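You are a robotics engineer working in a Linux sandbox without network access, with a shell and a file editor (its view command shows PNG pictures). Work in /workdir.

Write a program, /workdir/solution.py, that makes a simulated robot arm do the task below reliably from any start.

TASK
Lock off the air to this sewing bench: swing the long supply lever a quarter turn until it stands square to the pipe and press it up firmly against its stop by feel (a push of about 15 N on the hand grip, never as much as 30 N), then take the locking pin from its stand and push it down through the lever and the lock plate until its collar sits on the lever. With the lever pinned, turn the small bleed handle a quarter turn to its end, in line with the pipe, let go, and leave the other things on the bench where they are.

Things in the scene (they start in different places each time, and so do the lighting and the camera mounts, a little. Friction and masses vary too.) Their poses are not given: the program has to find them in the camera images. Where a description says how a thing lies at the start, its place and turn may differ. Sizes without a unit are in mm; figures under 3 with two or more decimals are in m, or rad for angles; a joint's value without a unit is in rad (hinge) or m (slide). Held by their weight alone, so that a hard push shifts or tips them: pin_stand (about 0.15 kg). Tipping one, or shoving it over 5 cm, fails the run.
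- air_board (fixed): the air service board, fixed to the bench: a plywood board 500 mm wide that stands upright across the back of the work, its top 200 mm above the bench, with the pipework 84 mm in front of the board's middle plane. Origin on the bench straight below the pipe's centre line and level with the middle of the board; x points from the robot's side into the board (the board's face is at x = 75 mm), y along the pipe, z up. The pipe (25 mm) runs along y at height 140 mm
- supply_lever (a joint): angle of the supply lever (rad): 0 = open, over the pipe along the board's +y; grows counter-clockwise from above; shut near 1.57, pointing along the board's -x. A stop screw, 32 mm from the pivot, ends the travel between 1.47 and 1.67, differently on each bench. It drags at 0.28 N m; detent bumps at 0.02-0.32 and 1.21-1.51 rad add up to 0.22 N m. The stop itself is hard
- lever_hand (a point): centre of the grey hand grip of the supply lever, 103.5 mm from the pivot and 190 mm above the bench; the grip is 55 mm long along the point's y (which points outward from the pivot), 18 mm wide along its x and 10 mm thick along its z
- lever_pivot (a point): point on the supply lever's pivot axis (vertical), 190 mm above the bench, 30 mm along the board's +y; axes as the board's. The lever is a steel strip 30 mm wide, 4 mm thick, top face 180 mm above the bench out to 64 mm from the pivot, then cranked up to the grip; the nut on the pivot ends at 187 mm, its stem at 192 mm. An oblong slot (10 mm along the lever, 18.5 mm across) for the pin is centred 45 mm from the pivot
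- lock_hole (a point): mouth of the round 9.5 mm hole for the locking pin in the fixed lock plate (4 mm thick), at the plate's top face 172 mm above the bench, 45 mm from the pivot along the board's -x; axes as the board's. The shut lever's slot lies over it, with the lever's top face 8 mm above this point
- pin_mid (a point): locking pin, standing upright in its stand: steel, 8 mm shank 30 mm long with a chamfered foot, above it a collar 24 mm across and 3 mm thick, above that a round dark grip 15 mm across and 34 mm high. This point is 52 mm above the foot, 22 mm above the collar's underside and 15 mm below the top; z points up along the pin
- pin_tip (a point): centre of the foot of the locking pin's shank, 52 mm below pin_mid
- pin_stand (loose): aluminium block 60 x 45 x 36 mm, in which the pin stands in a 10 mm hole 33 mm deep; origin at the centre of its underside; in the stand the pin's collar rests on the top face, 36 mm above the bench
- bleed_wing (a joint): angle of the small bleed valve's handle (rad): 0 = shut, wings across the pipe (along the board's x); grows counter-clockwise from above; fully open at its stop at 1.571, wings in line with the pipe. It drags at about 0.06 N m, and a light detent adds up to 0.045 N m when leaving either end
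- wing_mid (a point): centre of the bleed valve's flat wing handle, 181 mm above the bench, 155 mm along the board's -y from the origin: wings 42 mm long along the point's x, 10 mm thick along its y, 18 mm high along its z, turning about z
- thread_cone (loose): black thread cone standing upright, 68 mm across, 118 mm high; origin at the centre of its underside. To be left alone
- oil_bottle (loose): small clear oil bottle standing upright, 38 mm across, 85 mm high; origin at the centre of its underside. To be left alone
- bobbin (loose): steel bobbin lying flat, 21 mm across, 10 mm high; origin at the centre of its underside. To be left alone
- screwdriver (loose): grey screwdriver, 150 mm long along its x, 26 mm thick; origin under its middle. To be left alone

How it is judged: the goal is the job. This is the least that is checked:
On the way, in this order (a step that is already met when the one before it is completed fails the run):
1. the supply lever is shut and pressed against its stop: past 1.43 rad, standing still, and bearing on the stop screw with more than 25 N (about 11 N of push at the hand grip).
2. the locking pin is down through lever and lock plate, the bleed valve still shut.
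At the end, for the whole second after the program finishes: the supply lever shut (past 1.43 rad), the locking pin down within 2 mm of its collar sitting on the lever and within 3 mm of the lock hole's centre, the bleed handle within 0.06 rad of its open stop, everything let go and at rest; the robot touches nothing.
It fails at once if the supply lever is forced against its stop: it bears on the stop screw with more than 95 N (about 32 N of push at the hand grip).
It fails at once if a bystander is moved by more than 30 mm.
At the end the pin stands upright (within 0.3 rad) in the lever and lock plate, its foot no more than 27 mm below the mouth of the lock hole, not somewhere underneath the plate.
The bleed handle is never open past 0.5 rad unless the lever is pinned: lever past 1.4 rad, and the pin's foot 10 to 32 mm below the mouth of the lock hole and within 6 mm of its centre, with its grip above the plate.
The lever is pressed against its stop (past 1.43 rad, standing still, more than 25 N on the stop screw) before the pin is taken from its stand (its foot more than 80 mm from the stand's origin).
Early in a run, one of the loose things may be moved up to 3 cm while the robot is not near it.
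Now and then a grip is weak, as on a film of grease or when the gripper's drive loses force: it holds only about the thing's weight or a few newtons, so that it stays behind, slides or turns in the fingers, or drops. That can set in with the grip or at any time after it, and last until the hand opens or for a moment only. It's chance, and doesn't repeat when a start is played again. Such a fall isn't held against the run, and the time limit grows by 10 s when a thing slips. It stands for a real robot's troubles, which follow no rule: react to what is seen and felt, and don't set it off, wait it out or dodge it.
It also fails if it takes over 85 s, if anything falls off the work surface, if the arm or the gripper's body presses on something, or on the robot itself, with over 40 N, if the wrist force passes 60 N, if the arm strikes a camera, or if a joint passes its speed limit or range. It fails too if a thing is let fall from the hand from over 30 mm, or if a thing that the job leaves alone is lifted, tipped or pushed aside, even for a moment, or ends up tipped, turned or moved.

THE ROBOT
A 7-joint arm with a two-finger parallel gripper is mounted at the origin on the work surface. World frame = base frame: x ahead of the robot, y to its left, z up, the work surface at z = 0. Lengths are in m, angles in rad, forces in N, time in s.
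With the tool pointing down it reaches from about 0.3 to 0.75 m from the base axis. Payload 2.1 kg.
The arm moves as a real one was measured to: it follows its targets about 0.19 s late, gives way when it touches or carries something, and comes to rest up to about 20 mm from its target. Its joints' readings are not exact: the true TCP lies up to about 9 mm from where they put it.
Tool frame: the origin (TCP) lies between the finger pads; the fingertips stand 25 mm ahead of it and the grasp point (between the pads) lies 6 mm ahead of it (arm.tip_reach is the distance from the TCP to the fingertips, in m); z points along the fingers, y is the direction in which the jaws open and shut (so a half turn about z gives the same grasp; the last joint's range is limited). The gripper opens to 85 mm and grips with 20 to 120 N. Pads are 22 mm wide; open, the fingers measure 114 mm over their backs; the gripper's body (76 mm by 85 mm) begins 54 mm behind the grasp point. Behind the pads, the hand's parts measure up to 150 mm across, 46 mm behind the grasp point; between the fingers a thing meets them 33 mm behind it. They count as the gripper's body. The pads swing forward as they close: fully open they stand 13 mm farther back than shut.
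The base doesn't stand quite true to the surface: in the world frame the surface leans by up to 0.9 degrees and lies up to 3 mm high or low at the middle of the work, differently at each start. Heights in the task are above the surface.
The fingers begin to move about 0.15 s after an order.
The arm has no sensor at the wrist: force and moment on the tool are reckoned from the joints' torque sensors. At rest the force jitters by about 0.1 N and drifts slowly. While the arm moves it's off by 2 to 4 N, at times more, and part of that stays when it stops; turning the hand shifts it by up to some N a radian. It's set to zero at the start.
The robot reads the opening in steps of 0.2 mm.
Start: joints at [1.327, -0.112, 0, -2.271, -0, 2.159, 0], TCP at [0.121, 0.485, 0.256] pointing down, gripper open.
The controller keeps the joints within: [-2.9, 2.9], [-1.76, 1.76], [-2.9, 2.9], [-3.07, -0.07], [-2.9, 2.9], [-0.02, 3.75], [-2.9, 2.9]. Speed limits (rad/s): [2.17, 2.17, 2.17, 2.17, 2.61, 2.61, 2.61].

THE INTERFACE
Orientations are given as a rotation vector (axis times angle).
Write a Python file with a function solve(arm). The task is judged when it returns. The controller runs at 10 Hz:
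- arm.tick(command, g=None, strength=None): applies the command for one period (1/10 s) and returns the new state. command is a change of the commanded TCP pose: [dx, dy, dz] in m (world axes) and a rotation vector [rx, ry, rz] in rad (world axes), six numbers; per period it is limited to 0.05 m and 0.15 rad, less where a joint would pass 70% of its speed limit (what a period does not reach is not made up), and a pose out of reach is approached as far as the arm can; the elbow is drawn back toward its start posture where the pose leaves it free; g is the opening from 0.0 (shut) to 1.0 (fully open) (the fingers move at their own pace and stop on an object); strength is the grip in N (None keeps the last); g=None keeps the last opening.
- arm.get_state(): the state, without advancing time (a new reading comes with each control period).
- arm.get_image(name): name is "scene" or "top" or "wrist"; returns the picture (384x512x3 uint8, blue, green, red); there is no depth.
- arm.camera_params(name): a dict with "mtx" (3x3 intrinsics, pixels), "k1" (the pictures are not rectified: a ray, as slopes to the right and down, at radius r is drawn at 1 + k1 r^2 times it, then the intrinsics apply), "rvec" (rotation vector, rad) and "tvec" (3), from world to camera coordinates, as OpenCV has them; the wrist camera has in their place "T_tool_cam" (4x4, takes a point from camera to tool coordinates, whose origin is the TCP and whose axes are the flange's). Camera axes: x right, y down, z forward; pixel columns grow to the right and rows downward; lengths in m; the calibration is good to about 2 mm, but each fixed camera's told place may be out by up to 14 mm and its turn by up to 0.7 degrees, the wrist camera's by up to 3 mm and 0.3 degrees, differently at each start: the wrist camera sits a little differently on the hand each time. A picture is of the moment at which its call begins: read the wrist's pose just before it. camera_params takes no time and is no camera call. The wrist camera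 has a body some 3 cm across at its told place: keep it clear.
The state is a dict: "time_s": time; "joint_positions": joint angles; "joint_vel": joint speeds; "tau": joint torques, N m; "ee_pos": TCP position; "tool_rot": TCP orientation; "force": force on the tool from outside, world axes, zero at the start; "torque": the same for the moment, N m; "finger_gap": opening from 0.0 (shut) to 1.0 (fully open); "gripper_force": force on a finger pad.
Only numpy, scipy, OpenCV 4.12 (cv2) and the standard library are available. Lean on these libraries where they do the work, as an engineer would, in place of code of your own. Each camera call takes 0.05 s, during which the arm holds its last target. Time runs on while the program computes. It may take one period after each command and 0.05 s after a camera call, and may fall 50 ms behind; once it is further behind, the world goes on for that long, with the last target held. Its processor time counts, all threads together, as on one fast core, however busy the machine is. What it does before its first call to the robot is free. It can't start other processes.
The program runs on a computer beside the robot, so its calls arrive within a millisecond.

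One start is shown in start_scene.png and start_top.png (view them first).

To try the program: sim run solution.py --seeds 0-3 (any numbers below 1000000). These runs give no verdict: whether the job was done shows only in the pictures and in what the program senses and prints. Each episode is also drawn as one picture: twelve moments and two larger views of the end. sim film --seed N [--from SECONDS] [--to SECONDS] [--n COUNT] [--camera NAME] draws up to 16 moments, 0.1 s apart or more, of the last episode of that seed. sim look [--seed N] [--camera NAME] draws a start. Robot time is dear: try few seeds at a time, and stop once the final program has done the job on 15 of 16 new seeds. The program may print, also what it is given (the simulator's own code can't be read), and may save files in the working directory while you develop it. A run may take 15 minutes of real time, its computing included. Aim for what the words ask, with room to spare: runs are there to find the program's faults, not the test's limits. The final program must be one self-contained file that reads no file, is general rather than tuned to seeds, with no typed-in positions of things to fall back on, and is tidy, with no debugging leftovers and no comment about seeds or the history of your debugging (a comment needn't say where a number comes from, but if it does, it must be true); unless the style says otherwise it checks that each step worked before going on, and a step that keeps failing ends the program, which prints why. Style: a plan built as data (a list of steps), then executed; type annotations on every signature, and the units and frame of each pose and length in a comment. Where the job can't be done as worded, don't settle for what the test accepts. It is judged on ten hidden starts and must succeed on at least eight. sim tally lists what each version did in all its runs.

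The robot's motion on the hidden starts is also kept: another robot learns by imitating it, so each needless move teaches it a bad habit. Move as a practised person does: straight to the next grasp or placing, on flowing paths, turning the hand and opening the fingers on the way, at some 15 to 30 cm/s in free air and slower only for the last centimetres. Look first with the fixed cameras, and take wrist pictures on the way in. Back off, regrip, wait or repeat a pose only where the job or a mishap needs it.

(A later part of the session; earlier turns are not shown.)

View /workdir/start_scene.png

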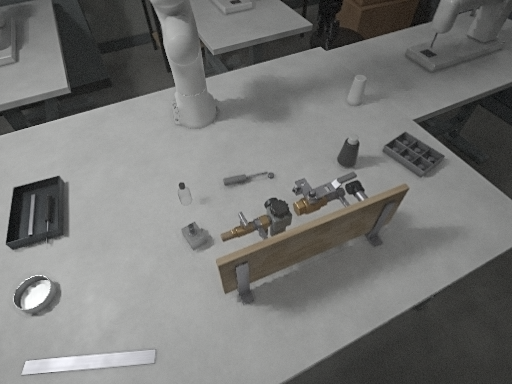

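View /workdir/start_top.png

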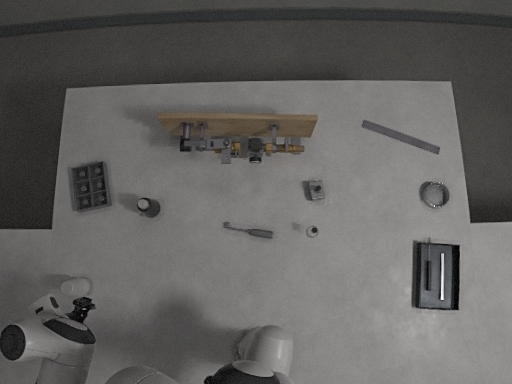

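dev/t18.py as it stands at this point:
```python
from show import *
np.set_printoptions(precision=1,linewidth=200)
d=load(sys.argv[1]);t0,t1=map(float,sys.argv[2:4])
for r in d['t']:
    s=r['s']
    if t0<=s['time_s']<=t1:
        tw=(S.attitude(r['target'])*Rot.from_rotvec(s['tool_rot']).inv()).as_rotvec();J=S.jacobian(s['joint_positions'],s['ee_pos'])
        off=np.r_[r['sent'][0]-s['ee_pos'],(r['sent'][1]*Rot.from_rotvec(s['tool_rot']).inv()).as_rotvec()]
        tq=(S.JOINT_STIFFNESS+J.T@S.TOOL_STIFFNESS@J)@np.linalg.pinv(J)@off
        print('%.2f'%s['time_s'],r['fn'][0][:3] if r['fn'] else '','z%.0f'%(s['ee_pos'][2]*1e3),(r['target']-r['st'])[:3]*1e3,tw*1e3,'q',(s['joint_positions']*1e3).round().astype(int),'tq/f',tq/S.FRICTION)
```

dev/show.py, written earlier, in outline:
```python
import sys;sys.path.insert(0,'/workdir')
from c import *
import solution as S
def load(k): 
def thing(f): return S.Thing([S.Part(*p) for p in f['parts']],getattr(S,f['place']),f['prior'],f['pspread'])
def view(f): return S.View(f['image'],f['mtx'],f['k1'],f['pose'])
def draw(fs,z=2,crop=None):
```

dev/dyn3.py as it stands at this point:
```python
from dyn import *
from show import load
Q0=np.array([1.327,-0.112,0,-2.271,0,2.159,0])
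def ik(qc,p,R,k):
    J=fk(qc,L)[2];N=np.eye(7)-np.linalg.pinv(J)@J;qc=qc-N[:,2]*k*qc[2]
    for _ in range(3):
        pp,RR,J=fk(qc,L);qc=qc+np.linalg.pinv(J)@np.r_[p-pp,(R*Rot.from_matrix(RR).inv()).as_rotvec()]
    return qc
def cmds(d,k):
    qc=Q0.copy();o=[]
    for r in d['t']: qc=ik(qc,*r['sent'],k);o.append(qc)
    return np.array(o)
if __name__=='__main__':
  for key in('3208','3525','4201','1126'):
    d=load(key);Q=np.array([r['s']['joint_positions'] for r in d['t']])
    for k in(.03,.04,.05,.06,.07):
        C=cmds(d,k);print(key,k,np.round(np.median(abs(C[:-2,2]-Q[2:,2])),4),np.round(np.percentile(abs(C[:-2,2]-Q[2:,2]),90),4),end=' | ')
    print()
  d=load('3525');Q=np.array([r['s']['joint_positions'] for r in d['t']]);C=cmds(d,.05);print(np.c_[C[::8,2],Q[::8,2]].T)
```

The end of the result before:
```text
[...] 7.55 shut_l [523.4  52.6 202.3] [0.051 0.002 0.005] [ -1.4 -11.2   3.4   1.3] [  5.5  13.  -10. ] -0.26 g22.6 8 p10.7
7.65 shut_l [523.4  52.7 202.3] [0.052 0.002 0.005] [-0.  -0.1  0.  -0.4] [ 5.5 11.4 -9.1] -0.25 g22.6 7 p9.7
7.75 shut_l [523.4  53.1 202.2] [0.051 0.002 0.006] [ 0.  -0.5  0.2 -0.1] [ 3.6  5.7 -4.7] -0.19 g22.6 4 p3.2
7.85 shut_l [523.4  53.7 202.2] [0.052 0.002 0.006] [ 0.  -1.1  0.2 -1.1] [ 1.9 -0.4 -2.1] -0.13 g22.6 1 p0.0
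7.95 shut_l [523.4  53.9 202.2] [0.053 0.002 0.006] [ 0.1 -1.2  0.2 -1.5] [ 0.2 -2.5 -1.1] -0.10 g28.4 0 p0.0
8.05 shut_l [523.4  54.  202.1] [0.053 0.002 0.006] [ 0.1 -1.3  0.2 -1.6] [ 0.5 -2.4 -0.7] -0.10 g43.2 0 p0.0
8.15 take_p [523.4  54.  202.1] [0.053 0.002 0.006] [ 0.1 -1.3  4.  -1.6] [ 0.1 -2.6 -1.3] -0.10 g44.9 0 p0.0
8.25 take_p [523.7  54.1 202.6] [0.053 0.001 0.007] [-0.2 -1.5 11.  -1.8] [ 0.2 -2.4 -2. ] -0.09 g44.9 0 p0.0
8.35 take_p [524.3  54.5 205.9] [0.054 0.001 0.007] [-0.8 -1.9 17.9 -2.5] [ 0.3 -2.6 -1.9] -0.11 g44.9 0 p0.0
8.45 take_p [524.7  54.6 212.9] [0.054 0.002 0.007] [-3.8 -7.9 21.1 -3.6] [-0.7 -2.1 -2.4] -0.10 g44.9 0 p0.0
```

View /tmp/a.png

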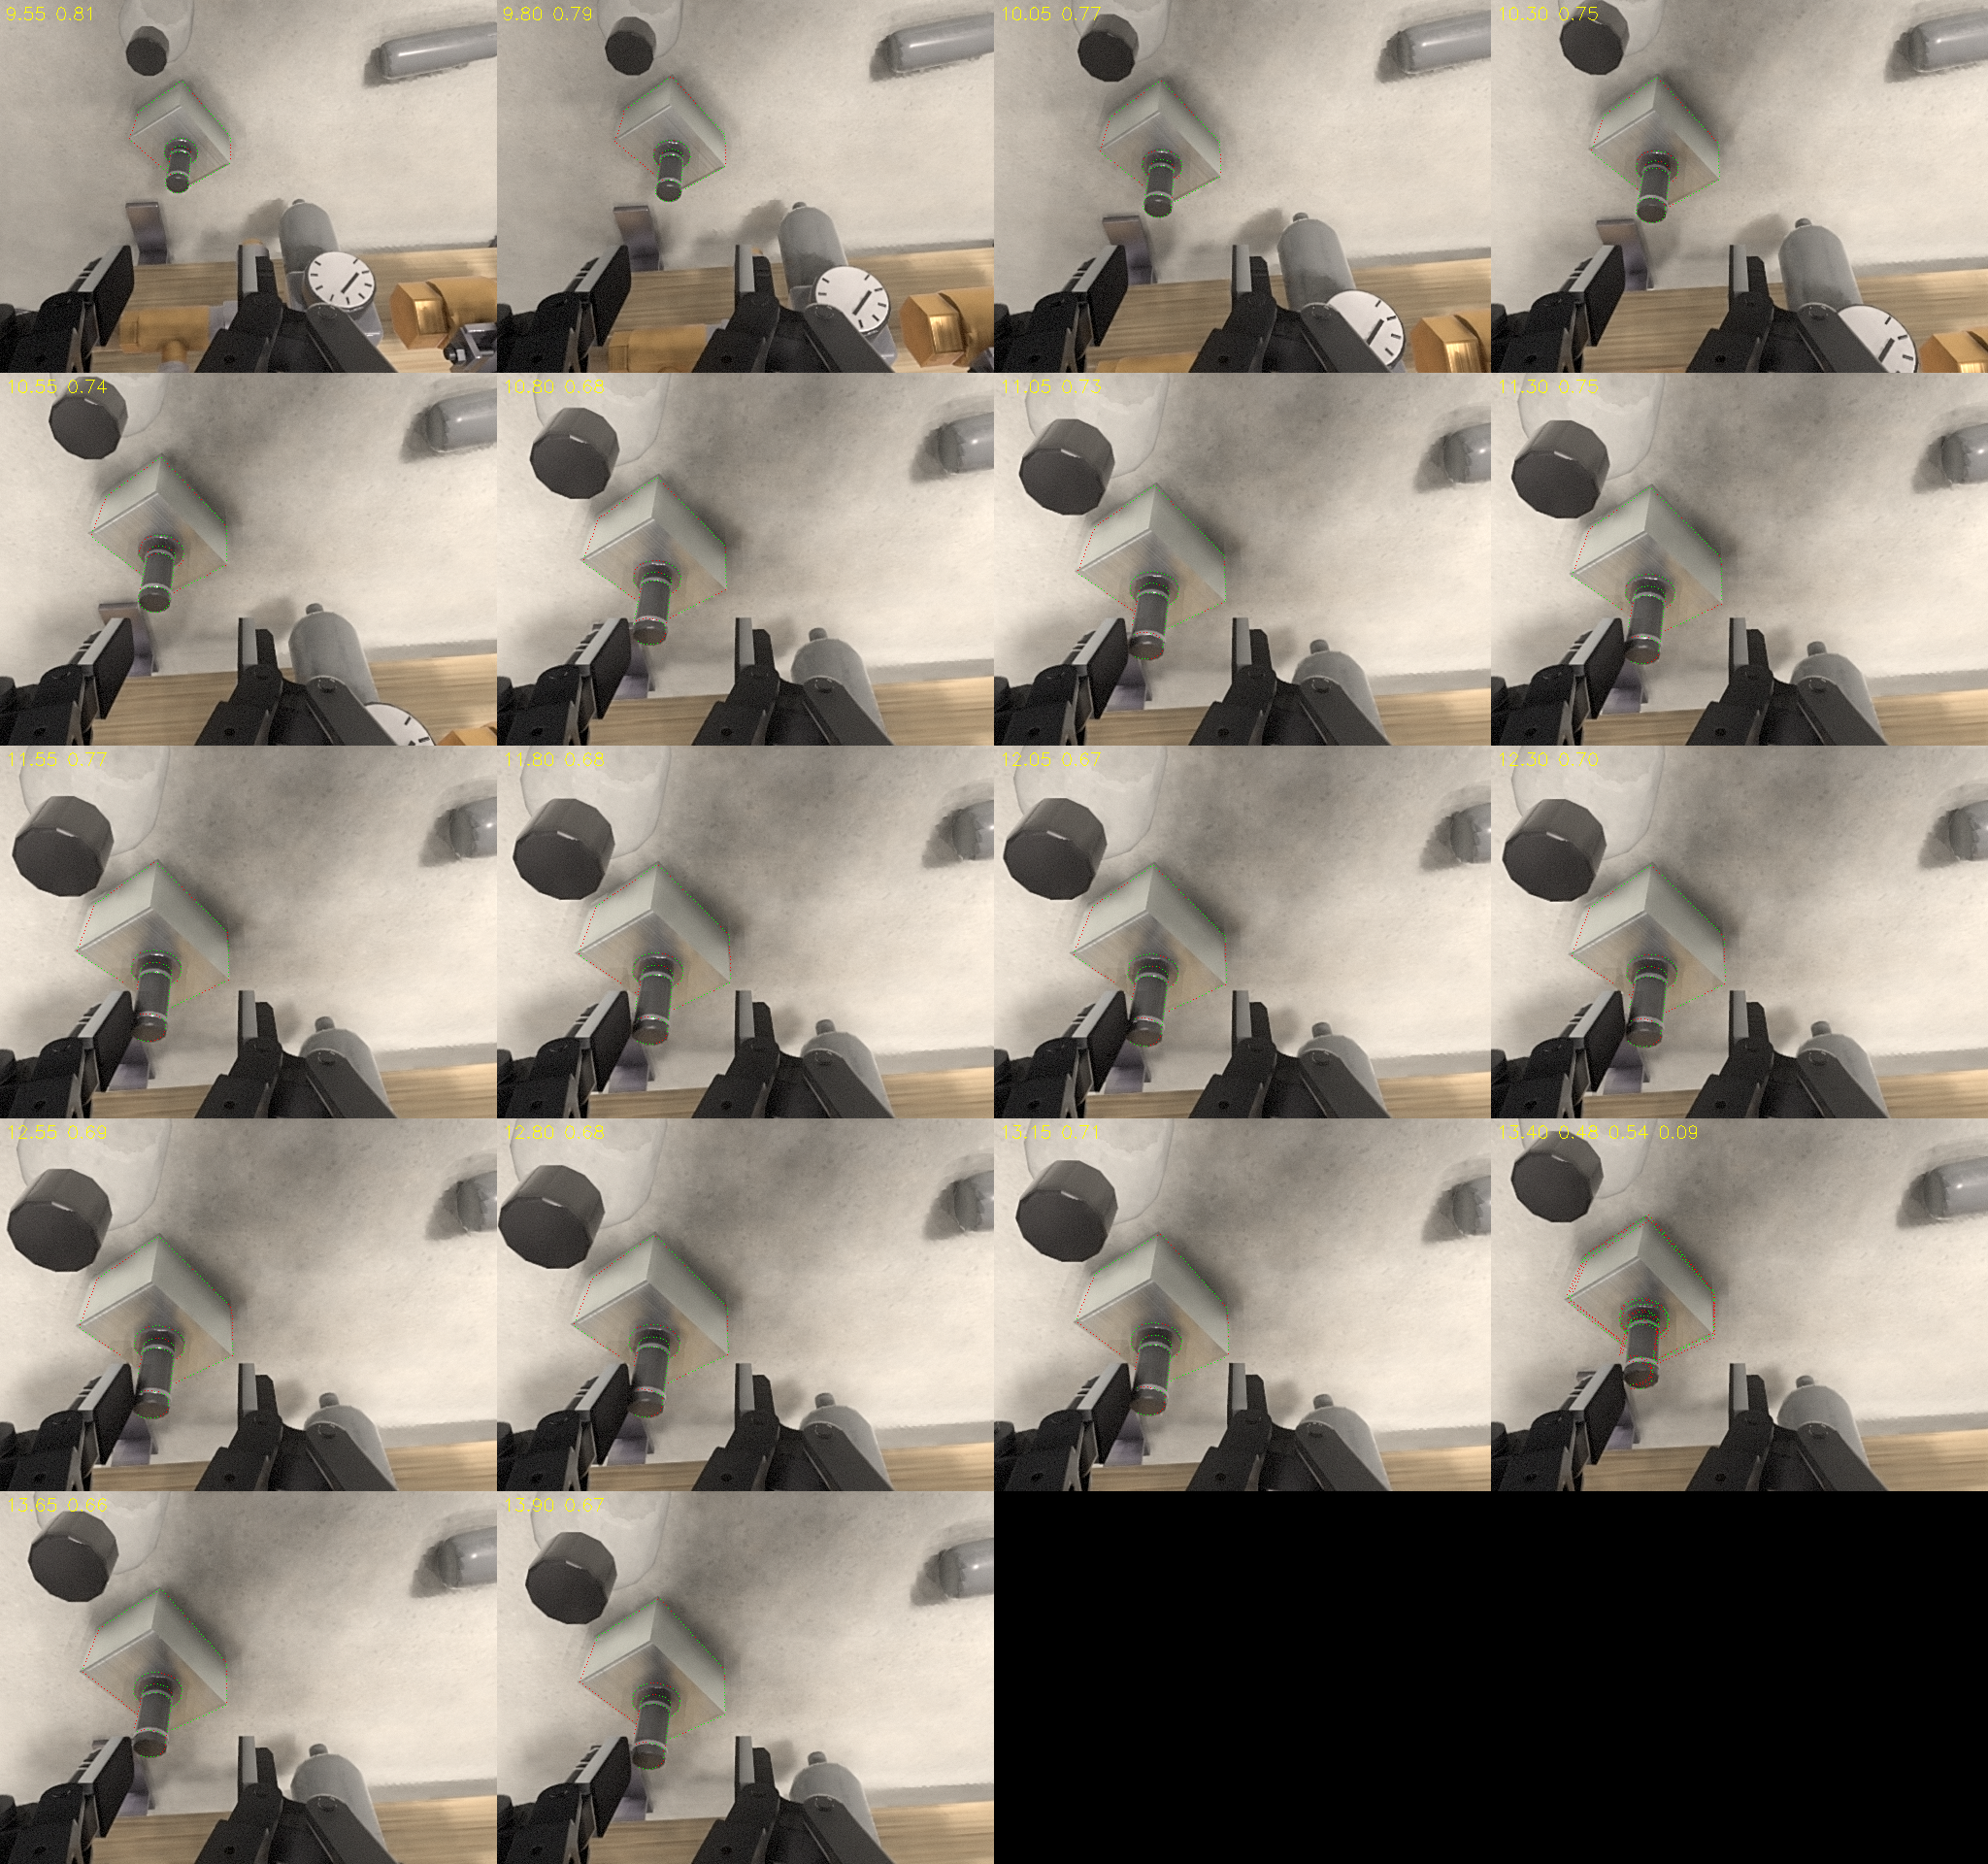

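```bash
cd /workdir/dev; python3 t18.py 3370 8.3 11.6; cat > t23.py <<'E'
from show import *
from dyn3 import cmds
d=load(sys.argv[1]);C=cmds(d,.072)
for i,r in enumerate(d['t']):
    s=r['s']
    if float(sys.argv[2])<s['time_s']<float(sys.argv[3]):print('%.2f'%s['time_s'],np.linalg.svd(S.jacobian(s['joint_positions'],s['ee_pos']))[1][-2:].round(3),(C[i]-C[i-1]).round(3),(C[i]-s['joint_positions']).round(3))
E
python3 t23.py 3370 8.3 11.6
```

```text
8.35 tak z205 [-0.3 -0.4 10.4] [-0.1  1.   1.3] q [  112  -247  -138 -2559   -33  2315  -134] tq/f [ 0.5 -4.1  0.4  3.5 -0.4 -1.9 -0.7]
8.45 tak z208 [-0.6 -0.  16.7] [ 0.8  0.1 -0.4] q [  107  -251  -133 -2554   -33  2305  -136] tq/f [ 0.2 -5.5  1.   4.7  0.1 -2.4  1. ]
8.55 tak z215 [-1.9 -6.6 19.4] [  4.4 -20.2  -4.9] q [  100  -260  -124 -2543   -33  2283  -136] tq/f [-3.8 -6.9 -1.4  4.8 -1.3 -1.8 -0.9]
8.65 tak z224 [ -4.7 -15.9  15.9] [  7.8 -43.   -9.9] q [   93  -277  -120 -2534   -33  2266  -138] tq/f [-10.   -7.3  -4.9   1.5  -1.7   1.   -1.2]
8.75 tak z233 [ -6.5 -25.8   5.6] [ 11.  -68.9 -17.3] q [   79  -301  -120 -2537   -33  2266  -152] tq/f [-15.3  -6.2  -8.   -1.3  -2.1   2.8  -1.5]
8.85 tak z240 [ -6.2 -34.6  -7.1] [ 13.3 -99.2 -22.9] q [   56  -329  -130 -2555   -33  2290  -178] tq/f [-19.8  -4.5 -11.   -3.9  -2.2   5.   -1.9]
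8.95 tak z240 [ -4.8 -35.9 -17.2] [  13.6 -106.   -25.2] q [   32  -356  -157 -2594   -33  2356  -219] tq/f [-19.9  -2.  -12.4  -5.4  -1.3   6.3  -2.2]
9.05 tak z235 [ -1.  -34.2 -24.4] [  15.1 -109.   -26.4] q [    9  -373  -199 -2644   -31  2453  -273] tq/f [-15.8   2.4 -13.9  -5.2   1.3   7.3  -2.4]
9.20 tak z219 [  6.3 -38.7 -27. ] [  -1.  -117.8  -24.7] q [   -1  -367  -282 -2714    17  2611  -381] tq/f [ -9.6   4.7 -15.8  -2.1   3.5   8.1  -3.5]
9.30 tak z209 [  7.4 -40.6 -27.4] [ -13.5 -104.6  -24.2] q [   15  -348  -344 -2747    90  2721  -482] tq/f [ -4.2   6.5 -20.3  -0.7   6.2   8.6  -4.9]
9.45 tak z192 [ 12.5 -27.5 -28.8] [-23.  -62.  -18.4] q [  121  -297  -513 -2772   261  2879  -702] tq/f [ 25.3   8.2 -24.7   0.6  12.3   6.8  -6.6]
9.55 tak z181 [ 18.2 -16.9 -29.4] [-27.8 -42.9 -10.5] q [  214  -269  -621 -2772   366  2934  -817] tq/f [ 43.5   8.6 -26.4   2.8  14.8   5.8  -7.2]
9.70 tak z168 [ 25.2 -12.9 -41.6] [-39.8 -22.  -11.8] q [  392  -234  -781 -2757   534  2985  -971] tq/f [ 70.7   9.9 -37.2   3.2  20.6   4.9  -9.4]
9.80 tak z160 [ 25.2 -14.3 -44.7] [-50.4 -17.9 -11.8] q [  500  -208  -866 -2738   644  2996 -1055] tq/f [ 88.8  11.5 -47.1   3.4  27.3   4.5 -12.3]
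9.95 tak z147 [ 25.  -15.5 -42.7] [-60.9 -15.8 -13.9] q [  685  -153 -1014 -2698   860  2996 -1229] tq/f [ 96.6  13.7 -51.7   5.6  38.3   1.7 -16.8]
10.05 tak z140 [ 22.6 -14.7 -36.3] [-53.6 -15.4  -6.3] q [  770  -110 -1077 -2674   993  2995 -1326] tq/f [ 85.8  17.8 -45.2   6.8  48.1  -2.3 -20.7]
10.20 tak z134 [ 18.2 -14.3 -35.8] [-37.1 -15.9  -4.2] q [  815   -34 -1097 -2638  1165  2969 -1454] tq/f [ 18.5  21.5 -10.7   5.8  45.5  -8.3 -18.9]
10.30 tak z130 [ 14.8 -15.5 -38.7] [-38.2 -22.   -8. ] q [  808    11 -1084 -2617  1221  2936 -1489] tq/f [ -7.   21.2   1.8   4.   41.4  -8.  -17.2]
10.45 tak z122 [ 11.7 -16.8 -44.8] [-41.2 -25.6 -12.5] q [  756    67 -1028 -2593  1307  2895 -1552] tq/f [-19.8  18.8   7.4   2.   32.6  -6.1 -13.7]
10.55 tak z117 [ 11.6 -16.7 -43.8] [-41.1 -26.1 -11.9] q [  718    97  -988 -2582  1366  2879 -1598] tq/f [-21.2  18.2   8.    1.4  29.5  -5.6 -12.6]
10.70 tak z106 [ 12.3 -16.9 -37.2] [-40.3 -26.9 -13.9] q [  651   141  -920 -2567  1457  2856 -1676] tq/f [-18.1  14.6   5.5   2.3  21.6  -4.   -9.4]
10.80 tak z99 [ 13.  -15.9 -30.9] [-37.2 -31.9 -13.2] q [  618   165  -886 -2559  1490  2848 -1703] tq/f [-16.   12.    4.6   3.3  18.6  -3.3  -8.2]
10.95 tak z93 [ 12.8 -14.8 -24.8] [-32.6 -38.5 -12.8] q [  573   186  -838 -2551  1513  2847 -1721] tq/f [-13.8   9.5   3.4   4.   16.4  -2.6  -7.4]
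11.05 tak z92 [ 12.3 -14.9 -23.2] [-33.5 -40.  -13.3] q [  550   189  -815 -2547  1515  2847 -1723] tq/f [-13.3   8.9   3.    4.   16.   -2.3  -7.3]
11.20 tak z90 [ 11.3 -14.8 -21.7] [-37.2 -40.1 -14.3] q [  512   189  -779 -2544  1515  2847 -1726] tq/f [-12.2   8.3   2.4   3.9  15.4  -1.7  -7.2]
11.30 tak z89 [ 11.1 -14.6 -20.8] [-39.3 -40.3 -14.4] q [  490   189  -759 -2543  1515  2847 -1728] tq/f [-11.5   7.9   2.2   4.   15.2  -1.5  -7.2]
11.45 tak z88 [ 10.7 -14.9 -19.1] [-43.6 -41.1 -15. ] q [  455   189  -724 -2541  1515  2847 -1730] tq/f [-10.7   7.3   1.7   4.1  14.7  -1.   -7.1]
11.55 tak z87 [ 10.5 -15.2 -18.2] [-46.1 -41.3 -15.2] q [  435   189  -705 -2539  1515  2847 -1731] tq/f [-10.3   6.9   1.4   4.2  14.4  -0.8  -7. ]
8.35 [0.264 0.219] [-0.006 -0.012  0.01   0.01  -0.014 -0.023  0.005] [-0.012 -0.033  0.014  0.025 -0.    -0.067 -0.016]
8.45 [0.265 0.219] [-0.007 -0.015  0.011  0.012  0.003 -0.027  0.034] [-0.013 -0.045  0.02   0.031  0.003 -0.084  0.02 ]
8.55 [0.266 0.22 ] [-0.011 -0.031 -0.009 -0.007 -0.015 -0.005 -0.043] [-0.017 -0.066  0.002  0.013 -0.012 -0.068 -0.023]
8.65 [0.268 0.22 ] [-0.019 -0.047 -0.018 -0.058 -0.     0.071 -0.025] [-0.03  -0.097 -0.021 -0.053 -0.012  0.021 -0.046]
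8.75 [0.267 0.22 ] [-0.022 -0.026 -0.024 -0.04  -0.002  0.062 -0.033] [-0.036 -0.099 -0.044 -0.091 -0.014  0.083 -0.065]
8.85 [0.265 0.22 ] [-0.025 -0.017 -0.038 -0.053  0.003  0.1   -0.051] [-0.039 -0.087 -0.071 -0.125 -0.011  0.159 -0.09 ]
8.95 [0.26  0.216] [-0.015  0.006 -0.046 -0.044  0.02   0.11  -0.061] [-0.029 -0.054 -0.09  -0.13   0.01   0.202 -0.111]
9.05 [0.256 0.207] [ 0.016  0.056 -0.07  -0.02   0.065  0.127 -0.091] [ 0.01   0.018 -0.119 -0.099  0.073  0.232 -0.147]
9.20 [0.254 0.179] [ 0.066  0.059 -0.128 -0.024  0.129  0.166 -0.176] [ 0.085  0.072 -0.164 -0.054  0.154  0.239 -0.215]
9.30 [0.253 0.151] [ 0.133  0.046 -0.156 -0.     0.183  0.11  -0.202] [ 0.201  0.098 -0.258 -0.021  0.264  0.239 -0.316]
9.45 [0.25  0.094] [ 0.341  0.064 -0.315  0.047  0.355  0.085 -0.334] [ 0.437  0.111 -0.404  0.051  0.447  0.166 -0.43 ]
9.55 [0.245 0.072] [ 0.205  0.065 -0.172  0.056  0.221 -0.003 -0.18 ] [ 0.548  0.149 -0.468  0.107  0.564  0.109 -0.495]
9.70 [0.235 0.052] [ 0.257  0.246 -0.232  0.098  0.477 -0.173 -0.343] [ 0.627  0.36  -0.54   0.19   0.872 -0.115 -0.684]
9.80 [0.225 0.045] [-0.1    0.103  0.103  0.032  0.124 -0.07  -0.073] [ 0.419  0.436 -0.352  0.203  0.887 -0.196 -0.673]
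9.95 [0.203 0.035] [-0.072  0.054  0.078  0.023  0.069 -0.029 -0.041] [ 0.162  0.435 -0.127  0.186  0.74  -0.225 -0.54 ]
10.05 [0.187 0.031] [-0.045  0.017  0.051  0.011  0.03   0.001 -0.02 ] [ 0.032  0.408 -0.012  0.174  0.637 -0.222 -0.463]
10.20 [0.169 0.035] [-0.054  0.009  0.043  0.008 -0.009 -0.033  0.002] [-0.068  0.342  0.051  0.145  0.456 -0.23  -0.333]
10.30 [0.167 0.041] [-0.044  0.014  0.046  0.007  0.04  -0.003 -0.036] [-0.105  0.311  0.084  0.131  0.44  -0.199 -0.334]
10.45 [0.168 0.055] [-0.046  0.027  0.049  0.01   0.051 -0.009 -0.042] [-0.099  0.282  0.077  0.118  0.405 -0.168 -0.313]
10.55 [0.168 0.063] [-0.041  0.02   0.042  0.009  0.042 -0.007 -0.037] [-0.101  0.271  0.078  0.116  0.388 -0.158 -0.303]
10.70 [0.171 0.076] [-0.033  0.005  0.033  0.005  0.021  0.002 -0.023] [-0.067  0.232  0.044  0.105  0.318 -0.133 -0.249]
10.80 [0.173 0.081] [-0.026 -0.01   0.027  0.001  0.002  0.011 -0.009] [-0.06   0.198  0.036  0.099  0.287 -0.115 -0.231]
10.95 [0.177 0.086] [-0.025 -0.01   0.026 -0.    -0.     0.011 -0.007] [-0.04   0.168  0.015  0.09   0.264 -0.102 -0.219]
11.05 [0.18  0.087] [-0.025 -0.009  0.026  0.001 -0.001  0.01  -0.005] [-0.043  0.156  0.018  0.087  0.261 -0.092 -0.222]
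11.20 [0.183 0.088] [-0.025 -0.009  0.025 -0.    -0.002  0.011 -0.005] [-0.03   0.146  0.006  0.083  0.259 -0.081 -0.224]
11.30 [0.185 0.089] [-0.024 -0.008  0.025  0.    -0.002  0.009 -0.004] [-0.032  0.138  0.011  0.082  0.257 -0.072 -0.226]
11.45 [0.189 0.09 ] [-0.024 -0.008  0.024 -0.    -0.002  0.009 -0.003] [-0.021  0.13   0.001  0.08   0.255 -0.062 -0.227]
11.55 [0.191 0.091] [-0.023 -0.007  0.024  0.001 -0.002  0.008 -0.003] [-0.024  0.124  0.006  0.079  0.253 -0.054 -0.229]
```

```bash
cd /workdir/dev; cat > pads.py <<'E'
from show import *
for fn in sorted(glob.glob('../data/r_*'))[-int(sys.argv[1]):]:
    d=pickle.load(open(fn,'rb'));o=[];last=None
    for r in d['t']:
        if r['open']==0:
            if last is None:o.append('\n   %.1f:'%r['s']['time_s'])
            o.append('%.0f'%r['s']['gripper_force']);last=1
        else:last=None
    print(fn,' '.join(o))
E
python3 pads.py 10; python3 show.py 3454 t 10.5 20.5
```

```text
../data/r_22109909.pkl 
   4.2: 0 0 0 32 32 32 32 32 33 33 33 33 32 32 32 31 31 31 31 31 31 31 31 31 31 31 34 35 35 37 43 44 44 42 45 43 42 38 37 37 36 35 34 34 33 31 
   11.7: 0 0 0 58 58 58 4 3 3 2 2 0 0
../data/r_22121126.pkl 
   10.4: 0 0 0 49 49 49 49 49 49 49 49 49 49 49 49 49 49 49 49 49 49 49 49 49 49 49 49 49 49 49 49 49 49 49 49 49 49 49 49 49 49 49 49 49 49 49 49 49 49 49 49 49 49 49 49 49 49 49 49 50 
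   19.4: 0 0 0 32 33 33 33 33 33 33 33 34 34 34 33 33 33 33 33 33 33 33 33 33 38 47 56 62 65
../data/r_22121202.pkl 
   11.4: 0 0 0 49 49 49 49 49 49 49 49 49 49 49 49 49 49 49 49 49 49 49 49 49 49 49 49 49 49 49 49 49 49 49 49 49 49 49 49 49 49 49 49 49 49 49 49 49 49 49 49 49 49 49 49 49 49 49 49 49 49 49 49 49 49 49 50 
   21.1: 0 0 0 32 33 33 33 33 33 33 33 32 32 32 32 32 32 31 31 31 31 31 32 39 48 57 64 67
../data/r_22152134.pkl 
../data/r_22153208.pkl 
   11.6: 0 0 0 49 49 49 49 49 49 49 49 49 49 49 49 49 49 49 49 49 49 49 49 49 49 49 49 49 49 49 49 49 49 49 49 49 49 49 49 49 49 49 49 49 49 49 49 49 49 49 49 49 49 49 49 49 49 50 50 
   20.6: 0 0 0 36 35 36 36 36 36 36 36 36 36 36 36 36 36 36 36 36 35 35 35 35 35 36
../data/r_22153525.pkl 
   12.7: 0 0 0 49 49 49 12 
   16.1: 0 0 0 49 49 49 49 49 49 49 49 49 49 49 49 49 49 49 49 49 49 49 49 49 49 49 49 49 49 49 49 49 49 49 49 49 49 49 49 49 49 49 49 49 49 49 49 49 49 49 49 49 49 49 49 49 49 49 49 49 49 49 49 49 49 49 49 49 49 49 49 49 49 49 49 49 49 49 49 49 49 49 49 49 49 49 49 49 49 49 49 49 49 49 49 49 49 49 49 49 49 49 49 49 
   30.5: 0 0 0 35 35 35 35 35 35 35 35 36 35 35 35 35 35 35 35 35 35 35 35 35 35 37
../data/r_22154201.pkl 
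   15.9: 0 0 0 49 49 49 49 49 49 49 49 49 49 49 49 49 49 49 49 49 49 49 49 49 49 49 49 49 49 49 49 49 49 49 49 49 49 49 49 49 49 49 49 49 49 49 49 49 50 50 50 
   24.1: 0 0 0 33 34 34 34 34 34 35 34 34 34 33 33 32 32 31 31 31 30 30 30 30 30 32
../data/r_22243107.pkl 
   11.7: 0 0 0 49 49 49 49 49 49 49 49 49 49 49 49 49 49 49 49 49 49 49 49 49 49 49 49 49 49 49 49 49 49 49 49 49 49 49 49 49 49 49 49 49 49 49 49 49 49 49 49 49 49 49 
   20.1: 0 0 0 36 35 35 35 35 35 35 36 36 36 36 36 36 36 36 36 36 35 35 35 35 35 37
../data/r_22243370.pkl 
../data/r_22243454.pkl 
   11.0: 0 0 0 49 49 49 15 
   12.8: 0 0 0 49 49 49 49 49 49 49 49 49 49 49 49 49 49 49 49 49 49 49 49 49 49 49 49 49 49 49 49 49 49 49 49 49 49 49 49 49 49 49 49 49 49 49 49 49 49 49 49 
   21.0: 0 0 0 35 35 35 34 34 34 34 34 34 34 34 34 34 34 33 33 33 33 33 33 33 33
10.50 take_p [442.3 358.5  67.6] [-0.323 -0.25  -0.006] [ 0.8  3.  -2.1  0. ] [ 6.5  2.5 -0.7] 0.72 g44.9 0 p0.0
10.60 take_p [441.1 359.   64.6] [-0.323 -0.248 -0.007] [ 1.7  2.5  1.  -0.1] [ 5.6  2.9 -0.9] 0.66 g44.9 0 p0.0
10.75 take_p [441.6 359.9  65. ] [-0.322 -0.249 -0.005] [ 1.   1.8  0.8 -0.3] [ 6.2  2.3 -0.7] 0.73 g44.9 0 p0.0
10.85 take_p [442.3 360.2  65.5] [-0.323 -0.25  -0.004] [0.2 1.5 0.2 0.2] [ 6.   1.8 -1.2] 0.70 g44.9 0 p0.0
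11.00 take_p [442.5 360.4  65.7] [-0.321 -0.253 -0.005] [ 0.1  1.3  0.  -1.5] [ 5.9  2.6 -1.2] 0.67 g44.9 0 p0.0
11.10 take_p [442.  361.   65.7] [-0.319 -0.253 -0.005] [ 0.5  0.7 -0.  -3.2] [ 5.5  3.  -0.3] 0.64 g39.1 0 p0.0
11.20 take_p [442.1 360.9  65.7] [-0.32  -0.253 -0.005] [ 0.4  0.8 -0.  -3.1] [5.2 2.9 0.3] 0.58 g24.3 0 p0.0
11.30 take_p [442.4 360.5  65.8] [-0.322 -0.253 -0.005] [ 0.1  1.2 -0.  -0.3] [5.9 3.7 1.3] 0.64 g13.5 49 p0.0
11.40 take_p [442.4 360.5  65.8] [-0.324 -0.253 -0.005] [ 0.1  1.2 -0.1  1.6] [6.5 3.4 0.5] 0.70 g13.5 49 p0.0
11.50 carry_ [442.4 360.5  65.8] [-0.325 -0.253 -0.005] [0.1 1.2 1.4 2.1] [ 5.9  3.2 -0.6] 0.67 g13.5 49 p0.0
11.60 carry_ [442.3 360.6  65.9] [-0.325 -0.253 -0.005] [0.3 1.1 4.8 2.7] [ 6.4  2.7 -0.5] 0.72 g14.3 15 p0.0
11.70  [441.8 361.2  66.1] [-0.325 -0.251 -0.004] [ 0.4 -0.6 -0.2  0.1] [ 6.   3.2 -1.5] 0.67 g14.3 14 p0.0
11.80  [441.8 361.4  66.3] [-0.325 -0.253 -0.005] [ 0.4 -0.8 -0.5 -0.7] [ 5.7  3.6 -1. ] 0.61 g20.4 0 p0.0
11.90  [442.4 360.8  66.5] [-0.324 -0.256 -0.006] [-0.2 -0.2 -0.7 -1.1] [ 6.3  3.6 -0.9] 0.69 g35.2 0 p0.0
12.00  [442.8 360.4  66.6] [-0.324 -0.257 -0.007] [-0.5  0.2 -0.7 -1.1] [ 5.7  3.7 -1.2] 0.61 g41.9 0 p0.0
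12.10 take_p [443.  360.1  66.6] [-0.325 -0.257 -0.007] [ -0.6   0.5  -0.8 -25.6] [ 6.2  3.8 -0.9] 0.67 g42.1 0 p0.0
12.25 take_p [442.2 359.8  66.5] [-0.345 -0.246 -0.006] [   0.7    0.7   -0.6 -100.1] [ 5.2  4.2 -0.2] 0.62 g44.9 0 p0.0
12.35 take_p [441.  358.5  66.5] [-0.394 -0.219 -0.009] [   2.2    1.9   -0.7 -140. ] [ 5.7  2.3 -1. ] 0.68 g44.9 0 p0.0
12.50 take_p [441.2 359.1  68.1] [-0.492 -0.16  -0.013] [   2.4    1.    -2.2 -165.5] [ 6.9  2.8 -0.1] 0.69 g44.9 0 p0.0
12.60 take_p [441.8 359.9  68.4] [-0.572 -0.112 -0.011] [   2.     0.    -2.4 -121.8] [ 6.4  2.8 -0.4] 0.55 g44.9 0 p0.0
12.75 take_p [445.1 358.3  68. ] [-0.661 -0.054 -0.009] [ -0.9   1.1  -1.8 -61.9] [ 7.5  2.1 -1.2] 0.51 g44.9 0 p0.0
12.85 take_p [446.3 357.   67. ] [-0.693 -0.031 -0.005] [ -2.    2.2  -0.5 -29.2] [ 7.   1.5 -0.7] 0.51 g44.9 0 p0.0
12.95 take_p [446.6 356.2  66.5] [-0.711 -0.017 -0.004] [ -2.2   2.7  -0.  -11.5] [ 7.1  1.6 -0.4] 0.50 g39.1 0 p0.0
13.05 take_p [446.6 356.3  66.5] [-0.717 -0.014 -0.003] [-2.   2.5  0.  -6. ] [ 7.5  2.  -1. ] 0.54 g24.3 0 p0.0
13.15 take_p [446.2 357.   66.8] [-0.717 -0.012 -0.002] [-1.6  1.8 -0.2 -5.1] [7.6 2.2 0.5] 0.49 g13.5 49 p0.0
13.25 take_p [446.  357.2  66.8] [-0.717 -0.012 -0.002] [-1.4  1.5 -0.2 -5.2] [ 7.5  2.  -0. ] 0.51 g13.5 49 p0.0
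13.35 carry_ [445.9 357.3  66.8] [-0.717 -0.012 -0.002] [-1.4  1.5  1.3 -5.2] [ 6.8  1.7 -0.5] 0.50 g13.5 49 p0.0
13.45 carry_ [445.8 357.4  66.8] [-0.718 -0.011 -0.002] [-1.3  1.4  4.8 -4.9] [ 7.5  2.  -0.6] 0.51 g13.5 49 p0.0
13.55 carry_ [445.3 357.4  67. ] [-0.718 -0.01  -0.004] [-0.7  1.4 11.  -4.4] [ 8.2  2.3 -1. ] 0.58 g13.5 49 p0.0
13.65 carry_ [444.8 357.2  69.2] [-0.719 -0.009 -0.006] [-0.3  1.5 20.1 -4. ] [ 7.3  3.  -1.3] 0.42 g13.5 49 p0.0
13.75 carry_ [444.5 357.   75. ] [-0.719 -0.009 -0.007] [ 0.   1.8 30.6 -3.4] [ 7.3  2.3 -2.9] 0.49 g13.5 49 p0.0
13.90 carry_ [444.2 356.9  92.1] [-0.72  -0.008 -0.009] [ 0.3  1.8 48.  -2.2] [ 7.1  2.7 -2.5] 0.45 g13.5 49 p0.0
14.00 carry_ [444.  356.8 109.1] [-0.721 -0.007 -0.013] [ 0.5  1.9 56.1 -1.9] [ 6.2  2.2 -3.2] 0.39 g13.5 49 p0.0
14.10 carry_ [445.3 358.  134.2] [-0.721 -0.006 -0.015] [-0.8  0.8 50.7 -1.8] [ 6.3  1.4 -3.7] 0.51 g13.5 49 p0.0
14.25 carry_ [447.9 360.2 174.7] [-0.72  -0.006 -0.008] [ -3.6 -14.9  30.8  44.7] [7.9 2.9 0.6] 0.49 g13.5 49 p0.0
14.35 carry_ [447.2 356.2 193.5] [-0.698 -0.006 -0.006] [ -3.2 -26.   21.8  75.2] [ 7.4  2.3 -1. ] 0.65 g13.5 49 p0.0
14.45 carry_ [447.8 345.6 208.1] [-0.658 -0.005 -0.007] [ -4.1 -36.4  16.  108.2] [ 7.3  4.4 -0.6] 0.49 g13.5 49 p0.0
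14.60 carry_ [451.9 321.  221.4] [-0.58  -0.005  0.005] [ -8.8 -47.8  17.6 156.3] [ 6.4  1.5 -1.1] 0.57 g13.5 49 p0.0
14.70 carry_ [452.6 299.7 227.5] [-0.507 -0.004  0.   ] [ -9.9 -50.5  21.4 167.4] [ 6.9  3.7 -2. ] 0.60 g13.5 49 p0.0
14.80 carry_ [452.6 272.7 236.7] [-0.419  0.004 -0.009] [-10.3 -47.6  22.2 163. ] [ 6.8  3.6 -2.4] 0.60 g13.5 49 p0.0
14.95 carry_ [452.9 233.  254.6] [-0.307  0.011 -0.006] [-10.9 -31.8  14.2 134.4] [ 7.9  1.7 -1.1] 0.75 g13.5 49 p0.0
15.05 carry_ [451.1 213.6 264.6] [-0.239  0.009 -0.001] [ -9.2 -28.8   8.3 123.5] [ 6.2  3.3 -1.4] 0.65 g13.5 49 p0.0
15.20 carry_ [447.7 189.5 274.8] [-0.147  0.003 -0.   ] [ -5.1 -30.7   0.1 121.7] [ 4.8  3.  -1. ] 0.56 g13.5 49 p0.0
15.30 carry_ [446.2 175.1 277.1] [-0.083 -0.001  0.   ] [ -3.3 -30.8  -3.6 107.8] [ 4.4  4.7 -1.7] 0.57 g13.5 49 p0.0
15.45 carry_ [444.5 148.9 275.5] [-0.001  0.003  0.001] [ -1.1 -20.   -4.2  78.8] [ 4.5  2.1 -1.2] 0.57 g13.5 49 p0.0
15.55 carry_ [444.3 135.6 273.8] [0.041 0.003 0.003] [-1.  -6.9 -5.9 36.8] [ 3.9  2.1 -0.4] 0.55 g13.5 49 p0.0
15.70 carry_ [443.9 126.5 269. ] [0.072 0.003 0.002] [-0.6  1.9 -9.3  4.7] [ 4.6  3.2 -1.2] 0.64 g13.5 49 p0.0
15.80 carry_ [442.8 126.9 265.1] [0.074 0.002 0.003] [  0.5   1.4 -10.6   2.8] [ 4.2  2.4 -0.9] 0.57 g13.5 49 p0.0
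15.95 insert [441.7 128.5 257.2] [0.078 0.    0.001] [ 1.5 -0.3 -9.1 -1. ] [ 4.2  4.  -0.6] 0.60 g13.5 49 p0.0
16.05 insert [441.8 128.9 252.3] [0.079 0.001 0.   ] [ 1.4 -0.6 -4.8 -1.9] [ 5.   4.7 -0.8] 0.70 g13.5 49 p0.0
16.20 insert [442.3 127.4 246.7] [0.078 0.003 0.   ] [ 0.7  1.2 -0.  -0.7] [ 4.8  3.3 -1.2] 0.66 g13.5 49 p0.0
16.30 insert [442.8 126.5 245.6] [ 0.076  0.004 -0.001] [0.1 2.2 1.  2. ] [ 4.6  2.8 -0.7] 0.59 g13.5 49 p0.0
16.45 insert [442.4 128.1 245.9] [ 0.076  0.003 -0.   ] [0.5 0.9 0.8 1.9] [ 4.3  2.7 -1. ] 0.61 g13.5 49 p0.0
16.55 insert [442.2 129.4 246. ] [ 0.078  0.002 -0.   ] [ 0.7 -0.4  0.7 -0.2] [ 4.2  2.5 -1.6] 0.59 g13.5 49 p0.0
16.70 insert [442.3 129.7 246.1] [ 0.079  0.001 -0.001] [ 0.4 -0.6 -0.3 -0.4] [ 4.2  3.  -1.1] 0.56 g13.5 49 p0.0
16.80 insert [442.5 129.1 246.1] [ 0.078  0.001 -0.001] [ 0.3 -0.  -1.4  0.6] [ 4.2  2.8 -0.9] 0.55 g13.5 49 p0.0
16.90 insert [442.3 128.7 245.5] [ 0.078  0.001 -0.001] [ 0.4  0.3 -2.4  0.7] [ 4.2  2.7 -0.6] 0.56 g13.5 49 p0.0
17.00 insert [441.9 128.9 244.1] [ 0.079  0.001 -0.   ] [ 0.8  0.1 -2.9  0.2] [ 4.6  2.9 -0.1] 0.63 g13.5 49 p0.0
17.10 insert [441.6 129.1 242.2] [0.079 0.    0.001] [ 1.  -0.2 -3.2 -0.5] [ 4.8  3.2 -0.5] 0.65 g13.5 49 p0.0
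17.20 insert [441.6 129.1 240. ] [0.079 0.    0.001] [ 1.1 -0.2 -3.2 -0.8] [ 4.1  3.7 -0.9] 0.57 g13.5 49 p0.0
17.30 insert [441.8 128.8 237.6] [0.08  0.    0.001] [ 0.9 -0.  -3.1 -1. ] [ 3.5  2.5 -0.9] 0.48 g13.5 49 p0.0
17.40 insert [441.9 128.5 235.3] [0.079 0.001 0.   ] [ 0.8  0.2 -2.9 -0.5] [ 4.5  3.9 -1.2] 0.60 g13.5 49 p0.0
17.50 insert [442.  128.4 233. ] [ 0.078  0.001 -0.   ] [ 0.8  0.2 -2.8  0.3] [ 4.4  3.3 -0.9] 0.60 g13.5 49 p0.0
17.60 insert [441.9 128.6 230.8] [ 0.078  0.001 -0.   ] [ 0.9 -0.  -2.8  0.6] [ 4.3  3.5 -2. ] 0.58 g13.5 49 p0.0
17.70 insert [441.9 128.6 228.6] [0.078 0.001 0.   ] [ 0.9 -0.1 -3.3  0.2] [ 4.3  3.9 -0.9] 0.60 g13.5 49 p0.0
17.80 insert [442.  128.5 226.7] [ 0.078  0.001 -0.001] [ 0.9 -0.  -4.4  0.3] [ 4.8  3.4 -1.1] 0.67 g13.5 49 p0.0
17.90 insert [442.2 128.6 224.7] [ 0.079  0.001 -0.002] [ 0.7 -0.2 -6.  -0.1] [ 5.1  4.3 -0.5] 0.70 g13.5 49 p0.0
18.00 insert [442.  128.6 221.9] [ 0.078  0.001 -0.003] [ 0.9 -0.3 -6.7  0.2] [ 3.9  3.5 -1.3] 0.52 g13.5 49 p0.0
18.10 insert [441.8 128.7 218.5] [ 0.077  0.001 -0.002] [ 1.2 -0.4 -6.5  1.2] [ 4.1  3.1 -0.4] 0.54 g13.5 49 p0.0
18.20 insert [441.9 128.7 215.2] [ 0.078  0.    -0.002] [ 1.2 -0.5 -6.3  0.9] [ 5.3  4.6 -1. ] 0.71 g13.5 49 p0.0
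18.30 insert [442.6 129.1 213.6] [ 0.078 -0.002 -0.003] [ 0.4 -0.9 -7.5  0.6] [3.3 3.8 3.2] 0.58 g13.5 49 p0.0
18.40 insert [442.7 129.1 213.6] [ 0.078 -0.002 -0.002] [  0.4  -1.  -10.3   0.8] [3.1 3.6 4.8] 0.62 g13.5 49 p0.0
18.50 insert [442.7 129.1 213.5] [ 0.077 -0.003 -0.   ] [-0.1  0.   0.   0.5] [1.7 3.7 7.3] 0.50 g13.5 49 p0.0
18.60 insert [442.7 129.4 213.6] [ 0.078 -0.003 -0.001] [ 0.  -0.3 -0.1 -0.5] [3.4 3.4 0.2] 0.49 g19.3 0 p0.0
18.70 insert [442.5 130.  213.7] [ 0.08  -0.003 -0.002] [ 0.2 -0.9 -0.1 -2.1] [4.6 2.8 0.6] 0.60 g34.1 0 p0.0
18.80 insert [442.5 130.2 213.7] [ 0.081 -0.003 -0.003] [ 0.2 -1.1 -0.1 -2.7] [4.2 3.1 0.1] 0.61 g39.9 0 p0.0
18.90 confir [442.5 130.  213.7] [ 0.08  -0.004 -0.003] [ 0.2 -0.9  3.3 -2.2] [4.5 3.3 0.4] 0.61 g39.9 0 p0.0
19.05 confir [443.3 129.5 214.8] [ 0.079 -0.005 -0.002] [-0.6 -0.4 11.8 -0.6] [ 4.5  3.6 -0.5] 0.61 g39.9 0 p0.0
19.15 confir [443.6 129.2 218.4] [ 0.078 -0.004 -0.003] [-0.9 -0.1 16.7  0.2] [ 4.3  3.1 -1.3] 0.60 g39.9 0 p0.0
19.25 open_b [443.9 129.5 225.6] [ 0.078 -0.002 -0.004] [ 0.8 -6.5 16.9 -0.4] [ 4.7  3.1 -1.2] 0.66 g39.9 0 p0.0
19.35 open_b [444.8 128.3 234.7] [ 0.078 -0.004 -0.003] [  3.7 -17.7  12.6  -0.2] [ 3.4  3.4 -0.5] 0.51 g39.9 0 p0.0
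19.45 open_b [447.3 122.1 243.3] [ 0.081 -0.006 -0.002] [  7.  -30.    7.9  -2.9] [ 4.7  4.8 -0.3] 0.66 g39.9 0 p0.0
19.55 open_b [451.5 109.3 249.8] [ 0.083 -0.009 -0.001] [ 10.6 -41.9   4.   -4.6] [ 3.8  5.4 -0.4] 0.58 g39.9 0 p0.0
19.65 open_b [457.6  89.2 254.2] [ 0.083 -0.011 -0.001] [ 12.2 -46.5   2.2  -5. ] [ 3.2  5.7 -0.9] 0.43 g39.9 0 p0.0
19.75 open_b [464.   63.9 257.4] [ 0.082 -0.012  0.   ] [ 13.6 -45.8   1.5  -3.8] [ 3.9  3.4 -1.6] 0.55 g39.9 0 p0.0
19.90 open_b [473.9  25.9 261. ] [ 0.078 -0.011  0.003] [ 15.2 -45.    1.7  -5.3] [5.4 2.5 0.2] 0.72 g39.9 0 p0.0
20.00 open_b [480.3   3.9 262.9] [ 0.077 -0.011  0.003] [ 14.3 -40.6  -1.3  -8. ] [ 4.5  4.6 -0.3] 0.64 g39.9 0 p0.0
20.15 open_b [490.4 -30.5 264.8] [ 0.072 -0.012  0.001] [  8.8 -22.2 -10.3  -3.4] [ 4.9  3.2 -0.5] 0.59 g39.9 0 p0.0
20.25 open_b [493.8 -45.9 262.3] [ 0.068 -0.009  0.001] [  5.2  -7.1 -13.5   3.3] [4.6 2.9 0.7] 0.59 g39.9 0 p0.0
20.40 open_b [495.9 -55.9 252.9] [ 0.067 -0.003  0.003] [  2.8   2.5 -16.1  10.9] [ 3.7  3.3 -1.5] 0.53 g39.9 0 p0.0
20.50 open_b [497.6 -55.6 246.3] [ 0.071 -0.002  0.002] [  1.    2.1 -16.4  10.2] [4.9 2.5 0.7] 0.62 g39.9 0 p0.0
```

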